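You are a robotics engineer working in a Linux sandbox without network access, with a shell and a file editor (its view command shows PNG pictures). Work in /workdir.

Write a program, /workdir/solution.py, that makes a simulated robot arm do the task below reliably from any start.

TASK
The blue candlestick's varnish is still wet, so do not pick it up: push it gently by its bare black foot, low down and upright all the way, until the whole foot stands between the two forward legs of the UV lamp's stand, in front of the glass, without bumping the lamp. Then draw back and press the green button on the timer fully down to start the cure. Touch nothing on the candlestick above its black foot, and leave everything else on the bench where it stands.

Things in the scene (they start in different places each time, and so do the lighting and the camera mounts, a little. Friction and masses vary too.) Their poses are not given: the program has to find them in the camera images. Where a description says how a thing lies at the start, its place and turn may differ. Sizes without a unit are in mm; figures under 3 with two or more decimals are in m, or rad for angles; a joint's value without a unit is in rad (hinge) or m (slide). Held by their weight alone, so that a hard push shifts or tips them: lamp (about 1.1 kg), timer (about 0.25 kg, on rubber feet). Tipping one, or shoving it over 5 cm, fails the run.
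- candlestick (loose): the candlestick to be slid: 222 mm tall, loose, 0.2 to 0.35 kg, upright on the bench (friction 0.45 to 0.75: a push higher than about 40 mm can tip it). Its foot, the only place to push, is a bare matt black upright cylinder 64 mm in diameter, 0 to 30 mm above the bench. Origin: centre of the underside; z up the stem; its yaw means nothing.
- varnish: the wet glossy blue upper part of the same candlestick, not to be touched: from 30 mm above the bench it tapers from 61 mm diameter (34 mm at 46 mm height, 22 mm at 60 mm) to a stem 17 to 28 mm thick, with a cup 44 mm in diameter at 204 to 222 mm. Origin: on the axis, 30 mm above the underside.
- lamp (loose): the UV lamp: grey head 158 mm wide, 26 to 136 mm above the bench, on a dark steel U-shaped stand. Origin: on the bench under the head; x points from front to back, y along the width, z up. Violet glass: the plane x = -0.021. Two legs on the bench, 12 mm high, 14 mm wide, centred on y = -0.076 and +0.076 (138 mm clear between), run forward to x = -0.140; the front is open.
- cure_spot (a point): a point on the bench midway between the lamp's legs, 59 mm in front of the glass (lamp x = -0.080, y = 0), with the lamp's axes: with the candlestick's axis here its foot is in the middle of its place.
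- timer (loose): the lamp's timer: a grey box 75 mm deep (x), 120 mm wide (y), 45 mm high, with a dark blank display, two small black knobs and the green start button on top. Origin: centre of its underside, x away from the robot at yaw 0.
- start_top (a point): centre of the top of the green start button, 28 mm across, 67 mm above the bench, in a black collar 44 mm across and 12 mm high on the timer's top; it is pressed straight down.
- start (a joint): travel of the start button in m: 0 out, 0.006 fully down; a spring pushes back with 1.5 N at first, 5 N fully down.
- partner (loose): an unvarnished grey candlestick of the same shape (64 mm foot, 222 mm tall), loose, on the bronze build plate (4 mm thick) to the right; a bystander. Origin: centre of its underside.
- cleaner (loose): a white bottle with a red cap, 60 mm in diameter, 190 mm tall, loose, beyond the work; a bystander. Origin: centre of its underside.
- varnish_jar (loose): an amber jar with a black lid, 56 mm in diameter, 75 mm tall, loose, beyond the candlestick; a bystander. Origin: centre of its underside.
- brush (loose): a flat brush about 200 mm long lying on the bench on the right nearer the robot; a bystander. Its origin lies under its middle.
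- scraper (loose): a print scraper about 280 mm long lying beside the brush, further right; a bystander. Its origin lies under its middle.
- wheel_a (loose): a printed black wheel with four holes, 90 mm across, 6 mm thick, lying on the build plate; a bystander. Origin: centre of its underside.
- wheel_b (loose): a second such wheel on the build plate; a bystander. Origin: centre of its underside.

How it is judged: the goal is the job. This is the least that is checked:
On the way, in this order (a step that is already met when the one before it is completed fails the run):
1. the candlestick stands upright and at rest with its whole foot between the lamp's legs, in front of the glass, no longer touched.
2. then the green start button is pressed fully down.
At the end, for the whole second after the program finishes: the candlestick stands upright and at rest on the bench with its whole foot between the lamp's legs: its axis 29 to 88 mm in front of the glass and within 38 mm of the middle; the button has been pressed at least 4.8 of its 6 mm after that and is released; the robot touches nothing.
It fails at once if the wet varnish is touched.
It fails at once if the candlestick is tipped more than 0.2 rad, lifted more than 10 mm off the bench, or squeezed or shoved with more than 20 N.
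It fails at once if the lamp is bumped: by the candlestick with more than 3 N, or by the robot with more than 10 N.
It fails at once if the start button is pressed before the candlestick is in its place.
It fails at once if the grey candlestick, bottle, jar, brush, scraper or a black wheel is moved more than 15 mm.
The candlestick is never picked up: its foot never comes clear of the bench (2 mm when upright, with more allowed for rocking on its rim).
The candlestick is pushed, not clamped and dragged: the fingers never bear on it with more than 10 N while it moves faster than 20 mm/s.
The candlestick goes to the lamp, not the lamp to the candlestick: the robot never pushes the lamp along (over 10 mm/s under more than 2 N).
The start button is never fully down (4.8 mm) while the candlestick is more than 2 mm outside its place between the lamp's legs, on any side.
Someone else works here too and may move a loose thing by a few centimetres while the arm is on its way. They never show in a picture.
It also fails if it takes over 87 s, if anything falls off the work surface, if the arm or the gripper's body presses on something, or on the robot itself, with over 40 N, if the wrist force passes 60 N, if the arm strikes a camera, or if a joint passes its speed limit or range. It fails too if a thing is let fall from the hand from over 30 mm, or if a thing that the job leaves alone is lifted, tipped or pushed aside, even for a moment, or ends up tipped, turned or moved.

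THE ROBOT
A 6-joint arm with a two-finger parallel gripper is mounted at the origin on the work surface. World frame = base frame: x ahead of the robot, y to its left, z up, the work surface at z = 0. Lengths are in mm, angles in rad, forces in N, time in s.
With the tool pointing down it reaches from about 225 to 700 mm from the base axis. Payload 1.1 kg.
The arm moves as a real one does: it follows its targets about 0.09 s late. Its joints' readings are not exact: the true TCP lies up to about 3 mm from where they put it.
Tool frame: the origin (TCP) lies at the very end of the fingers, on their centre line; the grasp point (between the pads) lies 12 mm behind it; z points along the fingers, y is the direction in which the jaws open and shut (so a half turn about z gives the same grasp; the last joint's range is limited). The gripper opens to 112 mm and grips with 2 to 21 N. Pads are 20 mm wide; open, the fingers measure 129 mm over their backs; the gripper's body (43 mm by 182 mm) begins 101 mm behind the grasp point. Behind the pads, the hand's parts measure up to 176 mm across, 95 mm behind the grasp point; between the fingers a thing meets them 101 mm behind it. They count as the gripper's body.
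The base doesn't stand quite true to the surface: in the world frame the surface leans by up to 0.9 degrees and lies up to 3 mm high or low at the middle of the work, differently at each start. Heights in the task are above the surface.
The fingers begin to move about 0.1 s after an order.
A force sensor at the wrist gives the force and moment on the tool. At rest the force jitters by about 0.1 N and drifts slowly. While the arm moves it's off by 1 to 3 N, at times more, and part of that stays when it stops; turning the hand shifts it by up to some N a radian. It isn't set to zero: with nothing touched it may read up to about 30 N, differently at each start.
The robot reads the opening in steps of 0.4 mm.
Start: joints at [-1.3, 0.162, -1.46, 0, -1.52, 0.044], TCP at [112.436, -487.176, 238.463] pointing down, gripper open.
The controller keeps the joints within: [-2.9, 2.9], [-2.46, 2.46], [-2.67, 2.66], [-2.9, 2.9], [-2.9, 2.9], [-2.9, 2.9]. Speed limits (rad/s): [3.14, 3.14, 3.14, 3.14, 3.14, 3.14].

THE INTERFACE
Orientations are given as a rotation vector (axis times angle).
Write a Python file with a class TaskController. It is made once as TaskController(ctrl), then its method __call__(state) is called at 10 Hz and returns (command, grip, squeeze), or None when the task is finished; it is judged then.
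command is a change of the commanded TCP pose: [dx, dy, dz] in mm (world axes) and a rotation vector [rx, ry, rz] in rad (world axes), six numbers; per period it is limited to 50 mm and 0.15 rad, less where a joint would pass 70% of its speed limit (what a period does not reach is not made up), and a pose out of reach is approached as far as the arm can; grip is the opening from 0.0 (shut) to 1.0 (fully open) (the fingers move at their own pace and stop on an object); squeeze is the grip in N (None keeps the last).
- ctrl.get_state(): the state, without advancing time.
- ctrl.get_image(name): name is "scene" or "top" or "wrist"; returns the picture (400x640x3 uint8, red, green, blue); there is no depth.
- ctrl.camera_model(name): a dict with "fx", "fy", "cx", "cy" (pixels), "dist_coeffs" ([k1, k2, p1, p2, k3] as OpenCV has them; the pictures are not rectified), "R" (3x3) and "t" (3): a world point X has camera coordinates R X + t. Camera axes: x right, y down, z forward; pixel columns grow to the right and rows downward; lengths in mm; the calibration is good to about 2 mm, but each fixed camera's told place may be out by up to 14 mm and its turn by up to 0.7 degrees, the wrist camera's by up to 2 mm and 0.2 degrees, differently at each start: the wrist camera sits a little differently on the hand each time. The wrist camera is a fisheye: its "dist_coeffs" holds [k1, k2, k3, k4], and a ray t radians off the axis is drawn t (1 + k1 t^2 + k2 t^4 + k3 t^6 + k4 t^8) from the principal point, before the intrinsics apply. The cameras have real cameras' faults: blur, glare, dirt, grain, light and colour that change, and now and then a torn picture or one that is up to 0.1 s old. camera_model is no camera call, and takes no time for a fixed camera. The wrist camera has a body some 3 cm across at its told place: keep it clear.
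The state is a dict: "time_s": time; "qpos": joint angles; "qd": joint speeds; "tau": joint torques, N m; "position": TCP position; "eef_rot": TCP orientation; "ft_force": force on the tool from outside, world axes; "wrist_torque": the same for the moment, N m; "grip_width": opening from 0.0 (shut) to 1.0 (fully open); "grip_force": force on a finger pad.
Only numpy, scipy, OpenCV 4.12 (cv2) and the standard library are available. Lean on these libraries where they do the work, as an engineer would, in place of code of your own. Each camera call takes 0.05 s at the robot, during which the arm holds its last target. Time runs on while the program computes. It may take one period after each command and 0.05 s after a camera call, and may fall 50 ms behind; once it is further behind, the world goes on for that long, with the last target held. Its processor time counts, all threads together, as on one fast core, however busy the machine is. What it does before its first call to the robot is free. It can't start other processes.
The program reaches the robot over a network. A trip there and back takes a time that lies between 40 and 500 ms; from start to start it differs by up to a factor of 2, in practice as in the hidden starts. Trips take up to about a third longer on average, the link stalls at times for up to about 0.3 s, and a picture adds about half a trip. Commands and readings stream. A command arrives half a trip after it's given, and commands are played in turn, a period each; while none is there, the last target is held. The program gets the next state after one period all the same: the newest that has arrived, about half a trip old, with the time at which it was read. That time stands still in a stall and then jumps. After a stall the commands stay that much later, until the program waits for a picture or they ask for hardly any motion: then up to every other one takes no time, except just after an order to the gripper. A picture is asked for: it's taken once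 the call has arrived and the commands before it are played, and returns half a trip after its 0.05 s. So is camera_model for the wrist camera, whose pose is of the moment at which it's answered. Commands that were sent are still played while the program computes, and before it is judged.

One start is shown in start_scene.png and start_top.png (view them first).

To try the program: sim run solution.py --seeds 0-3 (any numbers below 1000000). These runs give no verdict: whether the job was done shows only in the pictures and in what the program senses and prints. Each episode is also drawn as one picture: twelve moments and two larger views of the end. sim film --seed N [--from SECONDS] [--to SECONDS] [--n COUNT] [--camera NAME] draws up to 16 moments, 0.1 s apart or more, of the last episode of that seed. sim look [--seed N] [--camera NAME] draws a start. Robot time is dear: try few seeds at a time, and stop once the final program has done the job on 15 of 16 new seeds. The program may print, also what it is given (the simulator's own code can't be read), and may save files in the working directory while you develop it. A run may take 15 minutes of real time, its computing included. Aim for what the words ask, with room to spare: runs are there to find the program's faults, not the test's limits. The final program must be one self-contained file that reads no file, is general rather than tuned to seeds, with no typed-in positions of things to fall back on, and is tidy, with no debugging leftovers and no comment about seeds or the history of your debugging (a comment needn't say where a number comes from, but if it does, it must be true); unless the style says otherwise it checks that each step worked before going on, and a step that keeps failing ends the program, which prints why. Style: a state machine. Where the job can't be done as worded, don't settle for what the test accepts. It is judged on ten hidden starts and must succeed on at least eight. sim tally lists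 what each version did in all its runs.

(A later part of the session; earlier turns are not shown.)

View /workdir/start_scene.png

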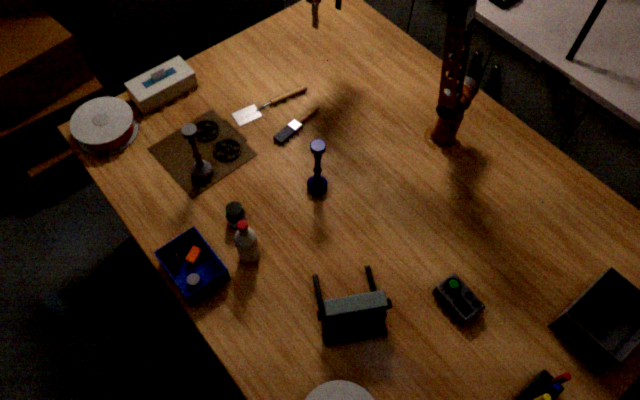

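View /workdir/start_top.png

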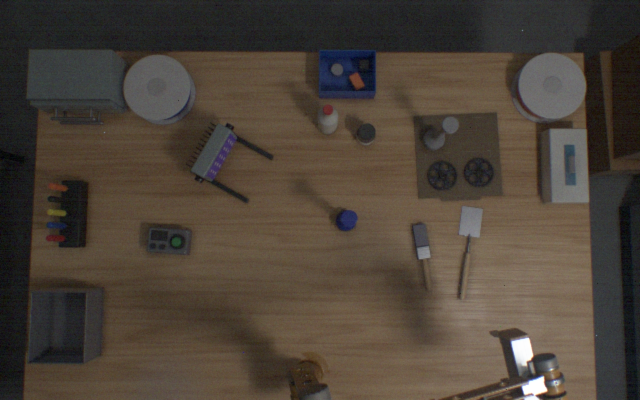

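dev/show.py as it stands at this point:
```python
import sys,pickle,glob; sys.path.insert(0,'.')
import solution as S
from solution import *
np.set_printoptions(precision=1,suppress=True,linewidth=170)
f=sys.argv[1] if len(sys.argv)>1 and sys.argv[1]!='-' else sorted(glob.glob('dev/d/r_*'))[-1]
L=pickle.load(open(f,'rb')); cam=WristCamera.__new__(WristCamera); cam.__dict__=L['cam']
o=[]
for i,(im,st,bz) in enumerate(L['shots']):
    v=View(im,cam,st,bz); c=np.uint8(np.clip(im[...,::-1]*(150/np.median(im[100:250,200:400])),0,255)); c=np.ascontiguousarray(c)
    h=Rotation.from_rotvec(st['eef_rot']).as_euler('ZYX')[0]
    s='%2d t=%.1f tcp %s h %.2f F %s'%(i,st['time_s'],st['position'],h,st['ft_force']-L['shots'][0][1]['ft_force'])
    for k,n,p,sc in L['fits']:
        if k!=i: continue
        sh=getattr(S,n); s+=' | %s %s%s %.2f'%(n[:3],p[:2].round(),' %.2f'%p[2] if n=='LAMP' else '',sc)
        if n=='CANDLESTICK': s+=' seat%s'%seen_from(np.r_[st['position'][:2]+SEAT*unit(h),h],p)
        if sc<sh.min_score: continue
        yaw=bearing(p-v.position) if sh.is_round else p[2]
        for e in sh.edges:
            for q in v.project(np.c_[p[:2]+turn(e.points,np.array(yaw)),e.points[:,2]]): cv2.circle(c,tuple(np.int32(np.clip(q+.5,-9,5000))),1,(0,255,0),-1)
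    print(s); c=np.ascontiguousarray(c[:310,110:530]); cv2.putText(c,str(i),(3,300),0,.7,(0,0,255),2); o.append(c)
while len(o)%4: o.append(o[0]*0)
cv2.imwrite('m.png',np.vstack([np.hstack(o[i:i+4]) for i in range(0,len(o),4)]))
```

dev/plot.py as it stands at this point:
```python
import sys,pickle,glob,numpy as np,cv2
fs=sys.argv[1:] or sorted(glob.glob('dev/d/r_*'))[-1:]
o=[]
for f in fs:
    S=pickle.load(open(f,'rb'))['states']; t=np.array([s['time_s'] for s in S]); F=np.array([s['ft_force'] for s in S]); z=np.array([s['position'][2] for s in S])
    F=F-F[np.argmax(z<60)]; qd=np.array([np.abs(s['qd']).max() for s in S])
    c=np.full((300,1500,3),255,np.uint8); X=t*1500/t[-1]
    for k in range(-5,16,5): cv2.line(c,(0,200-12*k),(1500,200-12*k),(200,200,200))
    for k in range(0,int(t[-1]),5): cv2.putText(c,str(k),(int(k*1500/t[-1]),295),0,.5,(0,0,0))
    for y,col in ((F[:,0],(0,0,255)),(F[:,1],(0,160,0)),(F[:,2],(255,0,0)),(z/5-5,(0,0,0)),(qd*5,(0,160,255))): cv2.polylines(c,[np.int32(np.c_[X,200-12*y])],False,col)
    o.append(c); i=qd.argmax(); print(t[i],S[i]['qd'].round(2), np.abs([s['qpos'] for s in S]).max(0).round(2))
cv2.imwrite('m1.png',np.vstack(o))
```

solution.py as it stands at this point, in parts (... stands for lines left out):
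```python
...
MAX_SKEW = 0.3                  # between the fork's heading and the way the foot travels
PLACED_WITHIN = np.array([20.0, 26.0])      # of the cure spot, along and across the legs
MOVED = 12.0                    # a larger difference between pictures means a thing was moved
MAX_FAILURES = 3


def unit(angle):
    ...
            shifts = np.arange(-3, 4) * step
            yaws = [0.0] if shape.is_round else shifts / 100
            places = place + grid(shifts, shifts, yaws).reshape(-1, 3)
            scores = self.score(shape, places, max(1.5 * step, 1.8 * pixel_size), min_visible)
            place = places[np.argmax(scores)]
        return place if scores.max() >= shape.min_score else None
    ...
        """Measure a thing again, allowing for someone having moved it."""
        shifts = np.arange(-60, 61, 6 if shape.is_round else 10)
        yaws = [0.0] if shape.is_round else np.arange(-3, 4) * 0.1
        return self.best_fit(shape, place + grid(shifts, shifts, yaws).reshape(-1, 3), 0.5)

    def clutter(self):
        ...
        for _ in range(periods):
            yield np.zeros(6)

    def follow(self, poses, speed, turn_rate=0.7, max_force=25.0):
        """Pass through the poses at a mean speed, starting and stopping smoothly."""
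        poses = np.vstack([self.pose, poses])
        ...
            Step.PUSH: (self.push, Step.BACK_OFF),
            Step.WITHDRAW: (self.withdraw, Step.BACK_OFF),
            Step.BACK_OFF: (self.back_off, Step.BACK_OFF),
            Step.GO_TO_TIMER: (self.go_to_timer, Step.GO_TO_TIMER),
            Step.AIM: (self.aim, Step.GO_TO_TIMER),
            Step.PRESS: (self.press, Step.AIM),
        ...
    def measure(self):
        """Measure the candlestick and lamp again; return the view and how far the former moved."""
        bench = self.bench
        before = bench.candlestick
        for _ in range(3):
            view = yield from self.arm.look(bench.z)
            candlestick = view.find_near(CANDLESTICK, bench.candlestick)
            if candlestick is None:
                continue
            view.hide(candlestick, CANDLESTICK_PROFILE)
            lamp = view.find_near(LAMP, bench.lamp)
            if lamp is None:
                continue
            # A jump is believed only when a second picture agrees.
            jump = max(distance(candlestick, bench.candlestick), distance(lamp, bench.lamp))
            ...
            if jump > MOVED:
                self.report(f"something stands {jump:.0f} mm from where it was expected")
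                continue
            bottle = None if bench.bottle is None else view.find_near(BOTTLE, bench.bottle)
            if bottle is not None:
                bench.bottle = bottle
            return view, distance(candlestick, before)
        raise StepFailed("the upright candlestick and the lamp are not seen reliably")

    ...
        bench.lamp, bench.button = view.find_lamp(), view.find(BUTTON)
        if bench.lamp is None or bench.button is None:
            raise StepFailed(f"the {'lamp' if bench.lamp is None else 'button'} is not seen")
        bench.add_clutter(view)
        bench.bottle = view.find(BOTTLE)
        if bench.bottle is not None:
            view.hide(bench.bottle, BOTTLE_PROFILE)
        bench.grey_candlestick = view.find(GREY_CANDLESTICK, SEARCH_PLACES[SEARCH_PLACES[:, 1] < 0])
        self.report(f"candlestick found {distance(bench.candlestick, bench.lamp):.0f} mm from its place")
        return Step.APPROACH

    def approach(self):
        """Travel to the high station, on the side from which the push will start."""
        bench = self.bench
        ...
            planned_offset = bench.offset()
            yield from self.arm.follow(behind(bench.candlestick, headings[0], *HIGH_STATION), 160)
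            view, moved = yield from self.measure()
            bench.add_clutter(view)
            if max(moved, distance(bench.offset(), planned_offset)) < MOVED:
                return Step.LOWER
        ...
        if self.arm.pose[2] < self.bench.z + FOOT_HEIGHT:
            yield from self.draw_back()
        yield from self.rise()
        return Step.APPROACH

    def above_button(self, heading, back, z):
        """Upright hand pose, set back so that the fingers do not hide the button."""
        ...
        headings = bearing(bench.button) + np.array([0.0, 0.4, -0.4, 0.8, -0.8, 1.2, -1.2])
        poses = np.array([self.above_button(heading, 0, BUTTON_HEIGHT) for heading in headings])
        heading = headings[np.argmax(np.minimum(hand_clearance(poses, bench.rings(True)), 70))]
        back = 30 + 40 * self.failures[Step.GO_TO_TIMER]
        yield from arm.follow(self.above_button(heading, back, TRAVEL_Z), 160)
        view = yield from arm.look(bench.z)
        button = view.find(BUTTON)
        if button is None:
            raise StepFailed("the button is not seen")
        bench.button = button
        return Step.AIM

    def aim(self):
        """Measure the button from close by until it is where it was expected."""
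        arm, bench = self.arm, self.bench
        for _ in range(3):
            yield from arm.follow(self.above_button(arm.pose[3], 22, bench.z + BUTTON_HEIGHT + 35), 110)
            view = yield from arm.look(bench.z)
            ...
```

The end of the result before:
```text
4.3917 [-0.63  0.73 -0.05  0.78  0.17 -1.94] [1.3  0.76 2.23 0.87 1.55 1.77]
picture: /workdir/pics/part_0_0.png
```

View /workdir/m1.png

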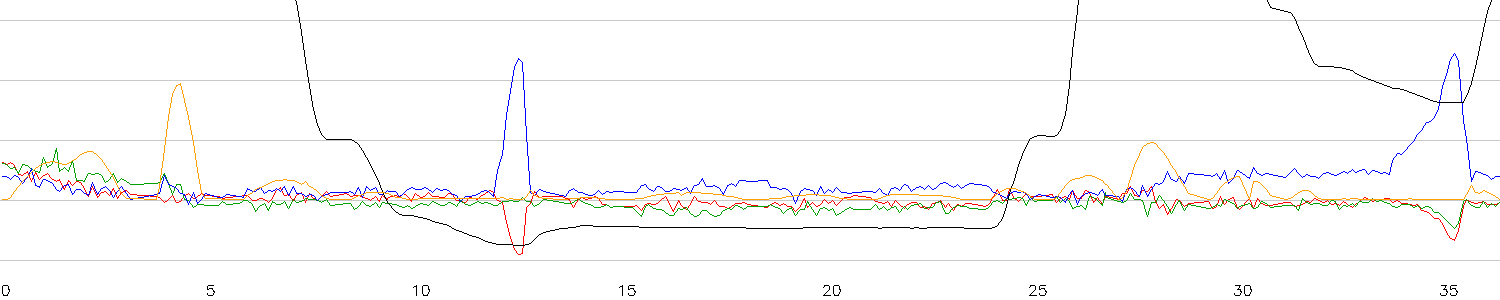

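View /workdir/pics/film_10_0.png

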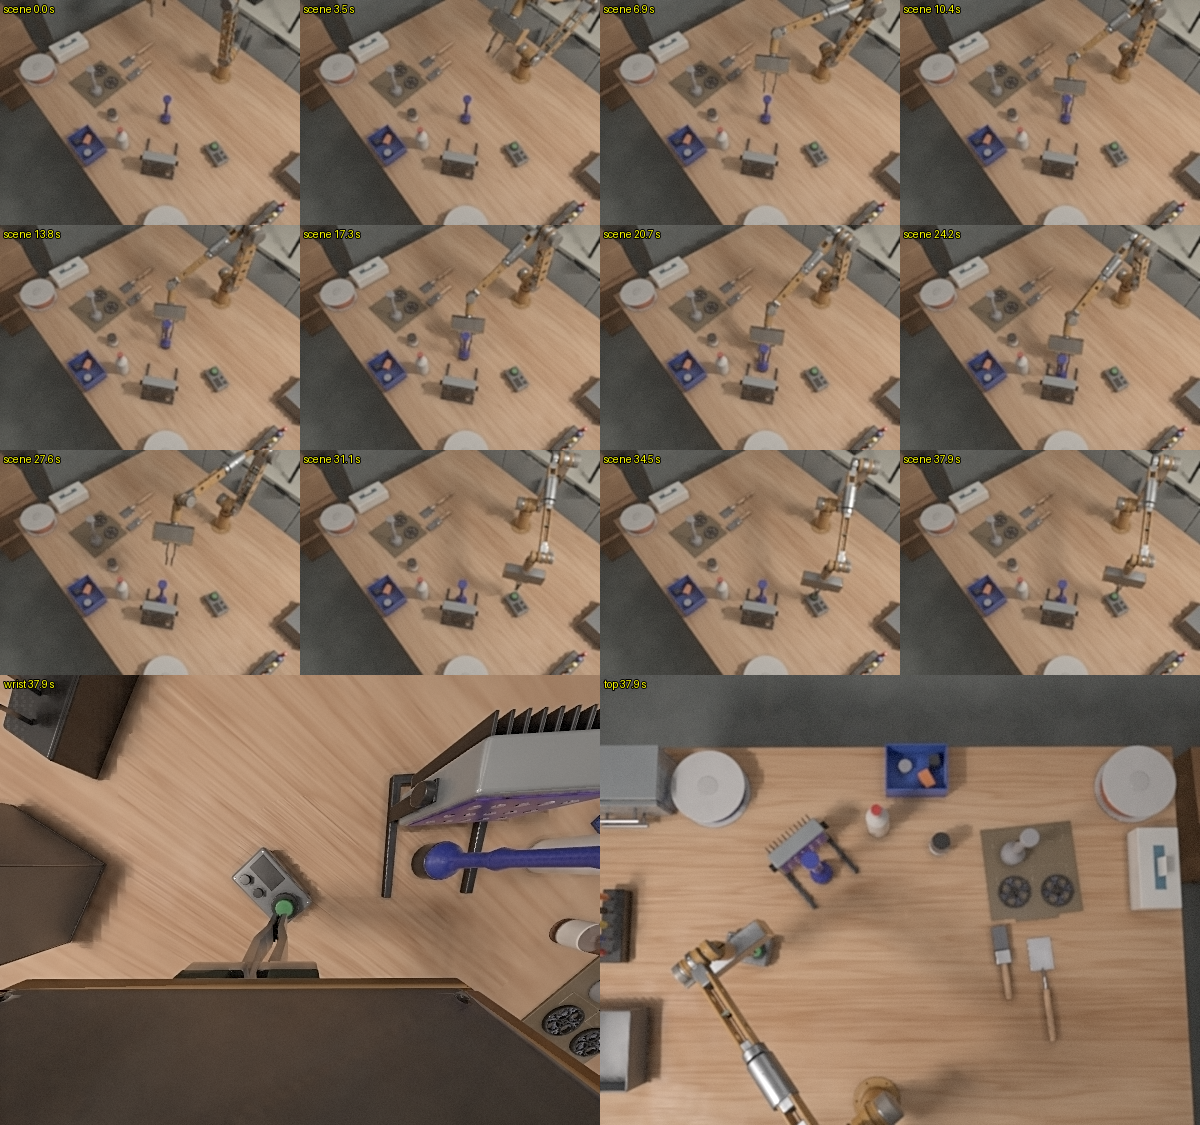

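```bash
cd /workdir; python3 - <<'E'
s=open('solution.py').read()
def rep(a,b):
    global s
    assert s.count(a)==1,a
    s=s.replace(a,b)
rep("max(1.5 * step, 1.8 * pixel_size)","max(2.0 + step, 1.8 * pixel_size)")
rep("reshape(-1, 3), 0.5)","reshape(-1, 3), 0.4)")
rep("turn_rate=0.7, max_force=25.0","turn_rate=0.5, max_force=25.0")
rep("""            lamp = view.find_near(LAMP, bench.lamp)
            if lamp is None:
""","""            lamp = view.find_near(LAMP, bench.lamp) if lamp_in_view else bench.lamp
            if lamp is None:
""")
rep("""        before = bench.candlestick
""","""        before = bench.candlestick
        lamp_in_view = self.arm.pose[2] > TRAVEL_Z / 2 or distance(self.arm.pose, bench.lamp) < LOW_SIGHT
""")
rep("MAX_FAILURES = 3\n","LOW_SIGHT = 250.0               # with the hand down, a lamp further off is out of the picture\nMAX_FAILURES = 3\n")
rep("""            bottle = None if bench.bottle is None else view.find_near(BOTTLE, bench.bottle)
            if bottle is not None:
                bench.bottle = bottle
""","")
rep("""            bench.add_clutter(view)
            if max(""","""            if bench.is_placed():
                return Step.GO_TO_TIMER
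            bench.add_clutter(view)
            bottle = view.find(BOTTLE)
            if bottle is not None:
                bench.bottle = bottle
            if max(""")
rep("""        bench.button = button
        return Step.AIM
""","""        bench.button = button
        for shape, place in ((CANDLESTICK, bench.candlestick), (LAMP, bench.lamp)):
            now = view.find_near(shape, place)
            if now is not None and distance(now, place) > MOVED:
                raise StepFailed("the candlestick or the lamp no longer stands where it did")
        return Step.AIM
""")
rep("Step.GO_TO_TIMER: (self.go_to_timer, Step.GO_TO_TIMER)","Step.GO_TO_TIMER: (self.go_to_timer, Step.SURVEY)")
rep("""        back = 30 + 40 * self.failures[Step.GO_TO_TIMER]
        yield from arm.follow(self.above_button(heading, back, TRAVEL_Z), 160)""","""        yield from arm.follow(self.above_button(heading, 50, TRAVEL_Z), 160)""")
rep("""        return Step.APPROACH

    def approach""","""        return Step.GO_TO_TIMER if bench.is_placed() else Step.APPROACH

    def approach""")
open('solution.py','w').write(s)
E
cat > dev/go.sh <<'E'
cd /workdir; cat solution.py dev/hook.py > dev/dbg.py; sim run dev/dbg.py --seeds $1 | tee dev/last.txt
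for f in $(grep -o 'dev/d/r_.*pkl' dev/last.txt); do echo $f; python3 dev/show.py $f; cp m.png ${f%.pkl}.png; done
python3 dev/plot.py $(grep -o 'dev/d/r_.*pkl' dev/last.txt)
E
bash dev/go.sh 15,24,30,38
```

```text
seed 15: ran (54.79 s, 0.88 s of it while the program computed)
  peaks (forces smoothed over 0.04 s; joint_speed as a share of its limit): {'wrist_N': 12.66, 'joint_speed': 0.46}
  printed:
      3.5 s  candlestick found 439 mm from its place
     15.7 s  bench felt at z = -7.0 mm
     26.1 s  something stands 12 mm from where it was expected
     29.3 s  bench felt at z = -4.2 mm
     42.4 s  candlestick is +1 mm along, -0 mm across from the cure spot
     53.3 s  button pressed 6.4 mm with 9.2 N
     53.3 s  done
    dev/d/r_1799221041667.pkl
seed 24: ran (8.57 s, 0.67 s of it while the program computed)
  peaks (forces smoothed over 0.04 s; joint_speed as a share of its limit): {'wrist_N': 1.86, 'joint_speed': 0.71}
  printed:
      3.5 s  SURVEY failed: the button is not seen
      5.1 s  SURVEY failed: the button is not seen
      7.0 s  SURVEY failed: the button is not seen
      7.0 s  giving up: SURVEY failed 3 times
    dev/d/r_1799220993020.pkl
seed 30: ran (42.39 s, 0.97 s of it while the program computed)
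  peaks (forces smoothed over 0.04 s; joint_speed as a share of its limit): {'wrist_N': 22.45, 'joint_speed': 0.64}
  printed:
      3.6 s  candlestick found 183 mm from its place
     13.9 s  bench felt at z = -3.1 mm
     28.1 s  candlestick is +2 mm along, -0 mm across from the cure spot
     40.9 s  button pressed 6.2 mm with 8.3 N
     40.9 s  done
    dev/d/r_1799221026032.pkl
seed 38: ran (78.66 s, 1.17 s of it while the program computed)
  peaks (forces smoothed over 0.04 s; joint_speed as a share of its limit): {'wrist_N': 13.31, 'joint_speed': 0.53}; upsets: ['candlestick was moved 34 mm at 5.8 s']
  printed:
      3.5 s  candlestick found 428 mm from its place
      7.0 s  something stands 31 mm from where it was expected
     16.8 s  bench felt at z = 1.4 mm
     30.6 s  bench felt at z = 0.1 mm
     34.5 s  PUSH failed: the upright candlestick and the lamp are not seen reliably
     44.8 s  bench felt at z = 0.1 mm
     58.3 s  PUSH failed: the upright candlestick and the lamp are not seen reliably
     77.1 s  button pressed 6.7 mm with 8.8 N
     77.1 s  done
    dev/d/r_1799221065038.pkl
seed 15 drawn, picture: /workdir/pics/film_14_15.png
seed 24 drawn, picture: /workdir/pics/film_14_24.png
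seed 30 drawn, picture: /workdir/pics/film_14_30.png
seed 38 drawn, picture: /workdir/pics/film_14_38.png
4 run
dev/d/r_1799221041667.pkl
 0 t=3.5 tcp [298.6 -33.3 374.5] h -0.00 F [0. 0. 0.] | CAN [ 430. -257.] 0.40 seat[ 100.3 -223.5] | LAM [594. 150.] 0.73 0.56 | BUT [383. 270.] 0.82 | BOT [717.  11.] 0.56 | GRE [ 671. -342.] 0.55
 1 t=7.0 tcp [ 409.6 -341.8  254.3] h 1.33 F [-0.1 -0.9  0.7] | CAN [ 428. -263.] 0.51 seat[49.3  1.1] | LAM [593. 147.] 0.73 0.59 | BOT [713.   1.] 0.47
 2 t=9.7 tcp [ 410.8 -332.1   51. ] h 1.33 F [-0.3 -1.1  0.1] | CAN [ 428. -262.] 0.36 seat[40.6  0.1]
 3 t=16.3 tcp [ 417.7 -299.2    3.5] h 1.33 F [-0.  -0.9 -0.1] | CAN [ 429. -257.] 0.44 seat[12.1 -0.8]
 4 t=18.3 tcp [ 422.8 -285.4    5.6] h 1.33 F [-0.  -1.8  0.3] | CAN [ 429. -257.] 0.41 seat[-2.5  0.9]
 5 t=22.2 tcp [ 445.2 -169.6    4.7] h 1.30 F [-0.3 -1.6  1.3] | CAN [ 451. -141.] 0.46 seat[-2.5  2.2]
 6 t=26.1 tcp [476.6 -58.4   4.6] h 1.23 F [-0.4 -1.7  1.2] | CAN [484. -29.] 0.47 seat[-1.6  2.3] | LAM [600. 157.] 0.75 0.59
 7 t=26.7 tcp [476.6 -58.4   4.6] h 1.23 F [-0.7 -1.8  1.2] | CAN [484. -29.] 0.47 seat[-1.6  2.3] | LAM [600. 157.] 0.75 0.58
 8 t=29.9 tcp [470.4 -66.1   6.7] h 1.23 F [-0.3 -0.9  0.6] | CAN [484. -30.] 0.44 seat[ 6.8 -1.3]
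 9 t=31.4 tcp [476.  -58.    8.2] h 1.23 F [-0.3 -1.6  1. ] | CAN [483. -29.] 0.44 seat[-2.1  2.6] | LAM [599. 155.] 0.74 0.59
10 t=35.5 tcp [521.   52.3   7.3] h 1.02 F [-0.8 -1.6  1.2] | CAN [534.  79.] 0.43 seat[-1.8  2.6] | LAM [600. 154.] 0.74 0.51
11 t=38.1 tcp [548.3  94.2   7.4] h 0.88 F [-0.6 -1.3  1.4] | CAN [565. 119.] 0.44 seat[-2.2  3.2] | LAM [600. 153.] 0.74 0.41
12 t=40.7 tcp [581.5 130.8   7.4] h 0.77 F [-0.7 -1.6  0.7] | CAN [601. 154.] 0.38 seat[-1.7  2.8] | LAM [601. 153.] 0.73 0.42
13 t=42.4 tcp [552.8 102.9  45.7] h 0.77 F [-0.4 -0.6  0.1] | CAN [601. 154.] 0.42 seat[38.4  2.8] | LAM [600. 153.] 0.73 0.45
14 t=46.0 tcp [342.2 241.2 255.2] h 0.61 F [-0.  -0.7  0.8] | BUT [389. 275.] 0.77 | CAN [605. 152.] 0.55 seat[ 131.8 -224.6] | LAM [603. 152.] 0.74 0.39
15 t=48.1 tcp [371.4 262.6  97.9] h 0.61 F [-0.  -0.5  1. ] | BUT [388. 276.] 0.78
dev/d/r_1799220993020.pkl
 0 t=3.5 tcp [297.9 -31.8 371.7] h -0.01 F [0. 0. 0.] | CAN [ 430. -207.] 0.48 seat[ 101.5 -174.5] | LAM [571. 252.] 0.99 0.38 | BUT [ 138. -612.] 0.00
 1 t=5.1 tcp [ 300.2 -127.8  369.1] h 0.29 F [0.3 0.1 0.3] | CAN [ 428. -204.] 0.45 seat[  69.1 -109.6] | LAM [568. 258.] 0.99 0.38 | BUT [ 138. -612.] 0.00
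 2 t=7.0 tcp [298.9  58.2 368.4] h -0.14 F [ 0.1 -0.4  0. ] | CAN [ 432. -207.] 0.53 seat[ 138.2 -243.4] | LAM [574. 251.] 0.99 0.39 | BUT [ 138. -612.] 0.00
dev/d/r_1799221026032.pkl
 0 t=3.6 tcp [297.5 -29.4 370. ] h -0.00 F [0. 0. 0.] | CAN [479.   4.] 0.56 seat[149.9  33.8] | LAM [650.  69.] 1.07 0.57 | BUT [438. 213.] 0.77 | BOT [759. -75.] 0.54 | GRE [ 717. -367.] 0.59
 1 t=5.7 tcp [393.7  15.  254.8] h -0.13 F [ 0.2  0.2 -0. ] | CAN [480.   2.] 0.43 seat[55.7 -1.4] | LAM [651.  70.] 1.05 0.53 | BOT [761. -73.] 0.55
 2 t=8.5 tcp [408.9  11.2  50.5] h -0.13 F [0.2 0.2 0.3] | CAN [479.   6.] 0.41 seat[38.6  4.2] | LAM [652.  73.] 1.02 0.44
 3 t=14.6 tcp [439.3  11.5   7.9] h -0.13 F [0.3 0.2 0.2] | CAN [482.   7.] 0.41 seat[11.4  1.1] | LAM [656.  75.] 1.03 0.44
 4 t=16.7 tcp [454.9  10.6   8.8] h -0.13 F [-0.3 -0.1 -0.5] | CAN [483.   7.] 0.39 seat[-3.2  0.1] | LAM [652.  72.] 1.04 0.40
 5 t=20.6 tcp [559.6 -14.9   8.5] h 0.37 F [ 0.  -0.6 -0.1] | CAN [586.  -4.] 0.43 seat[-3.4  0.5] | LAM [654.  73.] 1.04 0.44
 6 t=23.4 tcp [603.9   7.6   8.7] h 0.77 F [ 0.1 -1.2  0.4] | CAN [623.  27.] 0.35 seat[-4.2  0.8] | LAM [655.  72.] 1.05 0.44
 7 t=26.3 tcp [641.3  47.5   8.3] h 0.99 F [ 0.4 -0.5  0.1] | CAN [655.  71.] 0.27 seat[-3.9  1.3] | LAM [655.  71.] 1.05 0.39
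 8 t=28.1 tcp [619.3  14.2  46.8] h 0.99 F [ 0.6 -0.6 -0.2] | CAN [655.  71.] 0.38 seat[36.1  1.3] | LAM [654.  70.] 1.05 0.41
 9 t=32.2 tcp [393.4 190.4 255.1] h 0.45 F [ 0.5 -0.2  0.3] | BUT [446. 220.] 0.73 | CAN [658.  74.] 0.56 seat[ 156.6 -219.9] | LAM [657.  72.] 1.04 0.36
10 t=34.4 tcp [426.3 211.4  99. ] h 0.45 F [ 0.2 -0.   0.6] | BUT [447. 222.] 0.74
dev/d/r_1799221065038.pkl
 0 t=3.5 tcp [298.  -31.4 372.9] h -0.00 F [0. 0. 0.] | CAN [ 478. -299.] 0.55 seat[ 148.9 -267.3] | LAM [645.  96.] 1.08 0.64 | BUT [413. 250.] 0.79 | BOT [746. -21.] 0.40 | GRE [ 682. -388.] 0.58
 1 t=7.0 tcp [ 444.  -379.8  253.7] h 1.16 F [ 0.4  0.2 -0.1] | CAN [ 483. -330.] 0.54 seat[ 29.7 -16.1] | LAM [646.  98.] 1.06 0.55
 2 t=7.6 tcp [ 444.4 -378.8  255.1] h 1.17 F [-0.2  0.1  0.1] | CAN [ 481. -333.] 0.57 seat[ 25.  -15.6] | LAM [646.  94.] 1.06 0.56 | BOT [740. -27.] 0.45
 3 t=9.2 tcp [ 415.8 -390.   255.3] h 0.72 F [-0.   0.2 -0. ] | CAN [ 481. -330.] 0.53 seat[57.   2.4] | LAM [643.  94.] 1.07 0.69 | BOT [738. -24.] 0.47
 4 t=11.9 tcp [ 427.  -377.2   49.9] h 0.72 F [ 0.1  0.2 -0.4] | CAN [ 480. -330.] 0.47 seat[39.5  0.7]
 5 t=17.4 tcp [ 449.8 -354.7   11.8] h 0.72 F [ 0.2  0.6 -0.2] | CAN [ 479. -332.] 0.33 seat[ 5.4 -2.1]
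 6 t=18.8 tcp [ 458.6 -350.5   13.8] h 0.72 F [-0.3  0.4  0.4] | CAN [ 479. -332.] 0.36 seat[-4.   0.5]
 7 t=22.8 tcp [ 517.  -251.8   13.2] h 1.04 F [ 0.1 -0.1 -0.4] | CAN [ 531. -228.] 0.38 seat[-4.1  0.2]
 8 t=26.9 tcp [ 558.  -139.5   13.1] h 1.12 F [-0.2 -0.2 -0.5] | CAN [ 569. -117.] 0.37 seat[-6.8 -0.6] | LAM [646.  94.] 1.08 0.30
 9 t=31.3 tcp [ 551.2 -152.6   10.6] h 1.12 F [0.1 0.2 0.1] | CAN [ 570. -114.] 0.44 seat[11.1 -0.7]
10 t=33.2 tcp [ 559.2 -139.8   12.6] h 1.12 F [-0.5 -0.4 -0.2] | CAN [ 570. -114.] 0.40 seat[-3.9  1. ] | LAM [646.  95.] 1.08 0.29
11 t=33.8 tcp [ 559.2 -139.7   12.7] h 1.12 F [-0.3 -0.1 -0.2] | CAN [ 570. -114.] 0.39 seat[-4.  1.] | LAM [646.  95.] 1.09 0.29
12 t=34.5 tcp [ 559.2 -139.7   12.7] h 1.12 F [-0.3 -0.3 -0.3] | CAN [ 570. -114.] 0.39 seat[-4.  1.] | LAM [646.  95.] 1.09 0.29
13 t=38.2 tcp [ 544.6 -197.2  255.3] h 1.27 F [0.1 0.  0.1] | CAN [ 571. -113.] 0.55 seat[56.3 -0.8] | LAM [648.  94.] 1.06 0.57 | BOT [743. -26.] 0.62
14 t=40.9 tcp [ 550.4 -181.9   50. ] h 1.27 F [-0.1  0.4  0.3] | CAN [ 570. -114.] 0.47 seat[38.7  0.9]
15 t=45.4 tcp [ 557.5 -151.5   10.4] h 1.27 F [-0.3  0.   0.1] | CAN [ 571. -114.] 0.42 seat[ 7.9 -2.1]
16 t=47.1 tcp [ 563.9 -141.5   12.7] h 1.27 F [-0.  -0.5  0.3] | CAN [ 571. -115.] 0.39 seat[-4.5  0.7] | LAM [647.  96.] 1.08 0.43
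17 t=51.3 tcp [595.2 -26.3  11.7] h 1.20 F [ 0.2 -0.5 -0.4] | CAN [606.  -4.] 0.37 seat[-7.  -1.6] | LAM [650.  96.] 1.08 0.42
18 t=54.0 tcp [610.2  20.2  11.7] h 1.12 F [-0.5 -0.8 -0. ] | CAN [622.  45.] 0.32 seat[-4.6  0.1] | LAM [651.  97.] 1.08 0.40
19 t=57.1 tcp [632.5  76.7  11.7] h 0.91 F [-0.2 -0.7 -0.3] | CAN [649.  98.] 0.20 seat[-4.4 -0. ]
20 t=57.7 tcp [632.8  76.6  11.7] h 0.91 F [-0.5 -0.3  0.2] | CAN [649.  98.] 0.17 seat[-4.6  0.2]
21 t=58.3 tcp [632.8  76.6  11.7] h 0.91 F [-0.5 -0.3  0.1] | CAN [649.  98.] 0.20 seat[-4.6  0.2]
22 t=64.4 tcp [574.  137.8 254.9] h -0.50 F [-0.4  0.   0. ] | CAN [651. 100.] 0.41 seat[54.3  3.7] | LAM [652.  99.] 1.07 0.41
23 t=67.5 tcp [370.4 224.1 255.1] h 0.55 F [ 0.2 -0.2 -0.2] | BUT [421. 258.] 0.78 | CAN [652. 102.] 0.60 seat[ 146.1 -250.5] | LAM [652. 100.] 1.06 0.36
24 t=69.6 tcp [401.9 246.5 102.3] h 0.54 F [ 0.1  0.2 -0.1] | BUT [423. 260.] 0.79
4.7417 [-0.89  0.46  0.12  0.6  -0.16 -1.44] [1.3  0.76 1.98 0.83 1.95 2.37]
6.0417 [ 1.87 -0.24 -0.19 -1.13  0.2   2.22] [1.3  0.76 1.94 0.45 1.6  0.99]
18.975 [-0.19  0.13  0.28  1.63 -0.14 -1.99] [1.3  0.76 2.56 1.08 1.55 1.62]
62.7333 [ 0.46  0.   -0.07 -0.94 -0.    1.66] [1.3  0.76 1.94 0.76 1.91 2.08]
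```

View /workdir/dev/d/r_1799221065038.png

View /workdir/dev/d/r_1799220993020.png

View /workdir/dev/d/r_1799221041667.png

View /workdir/m1.png

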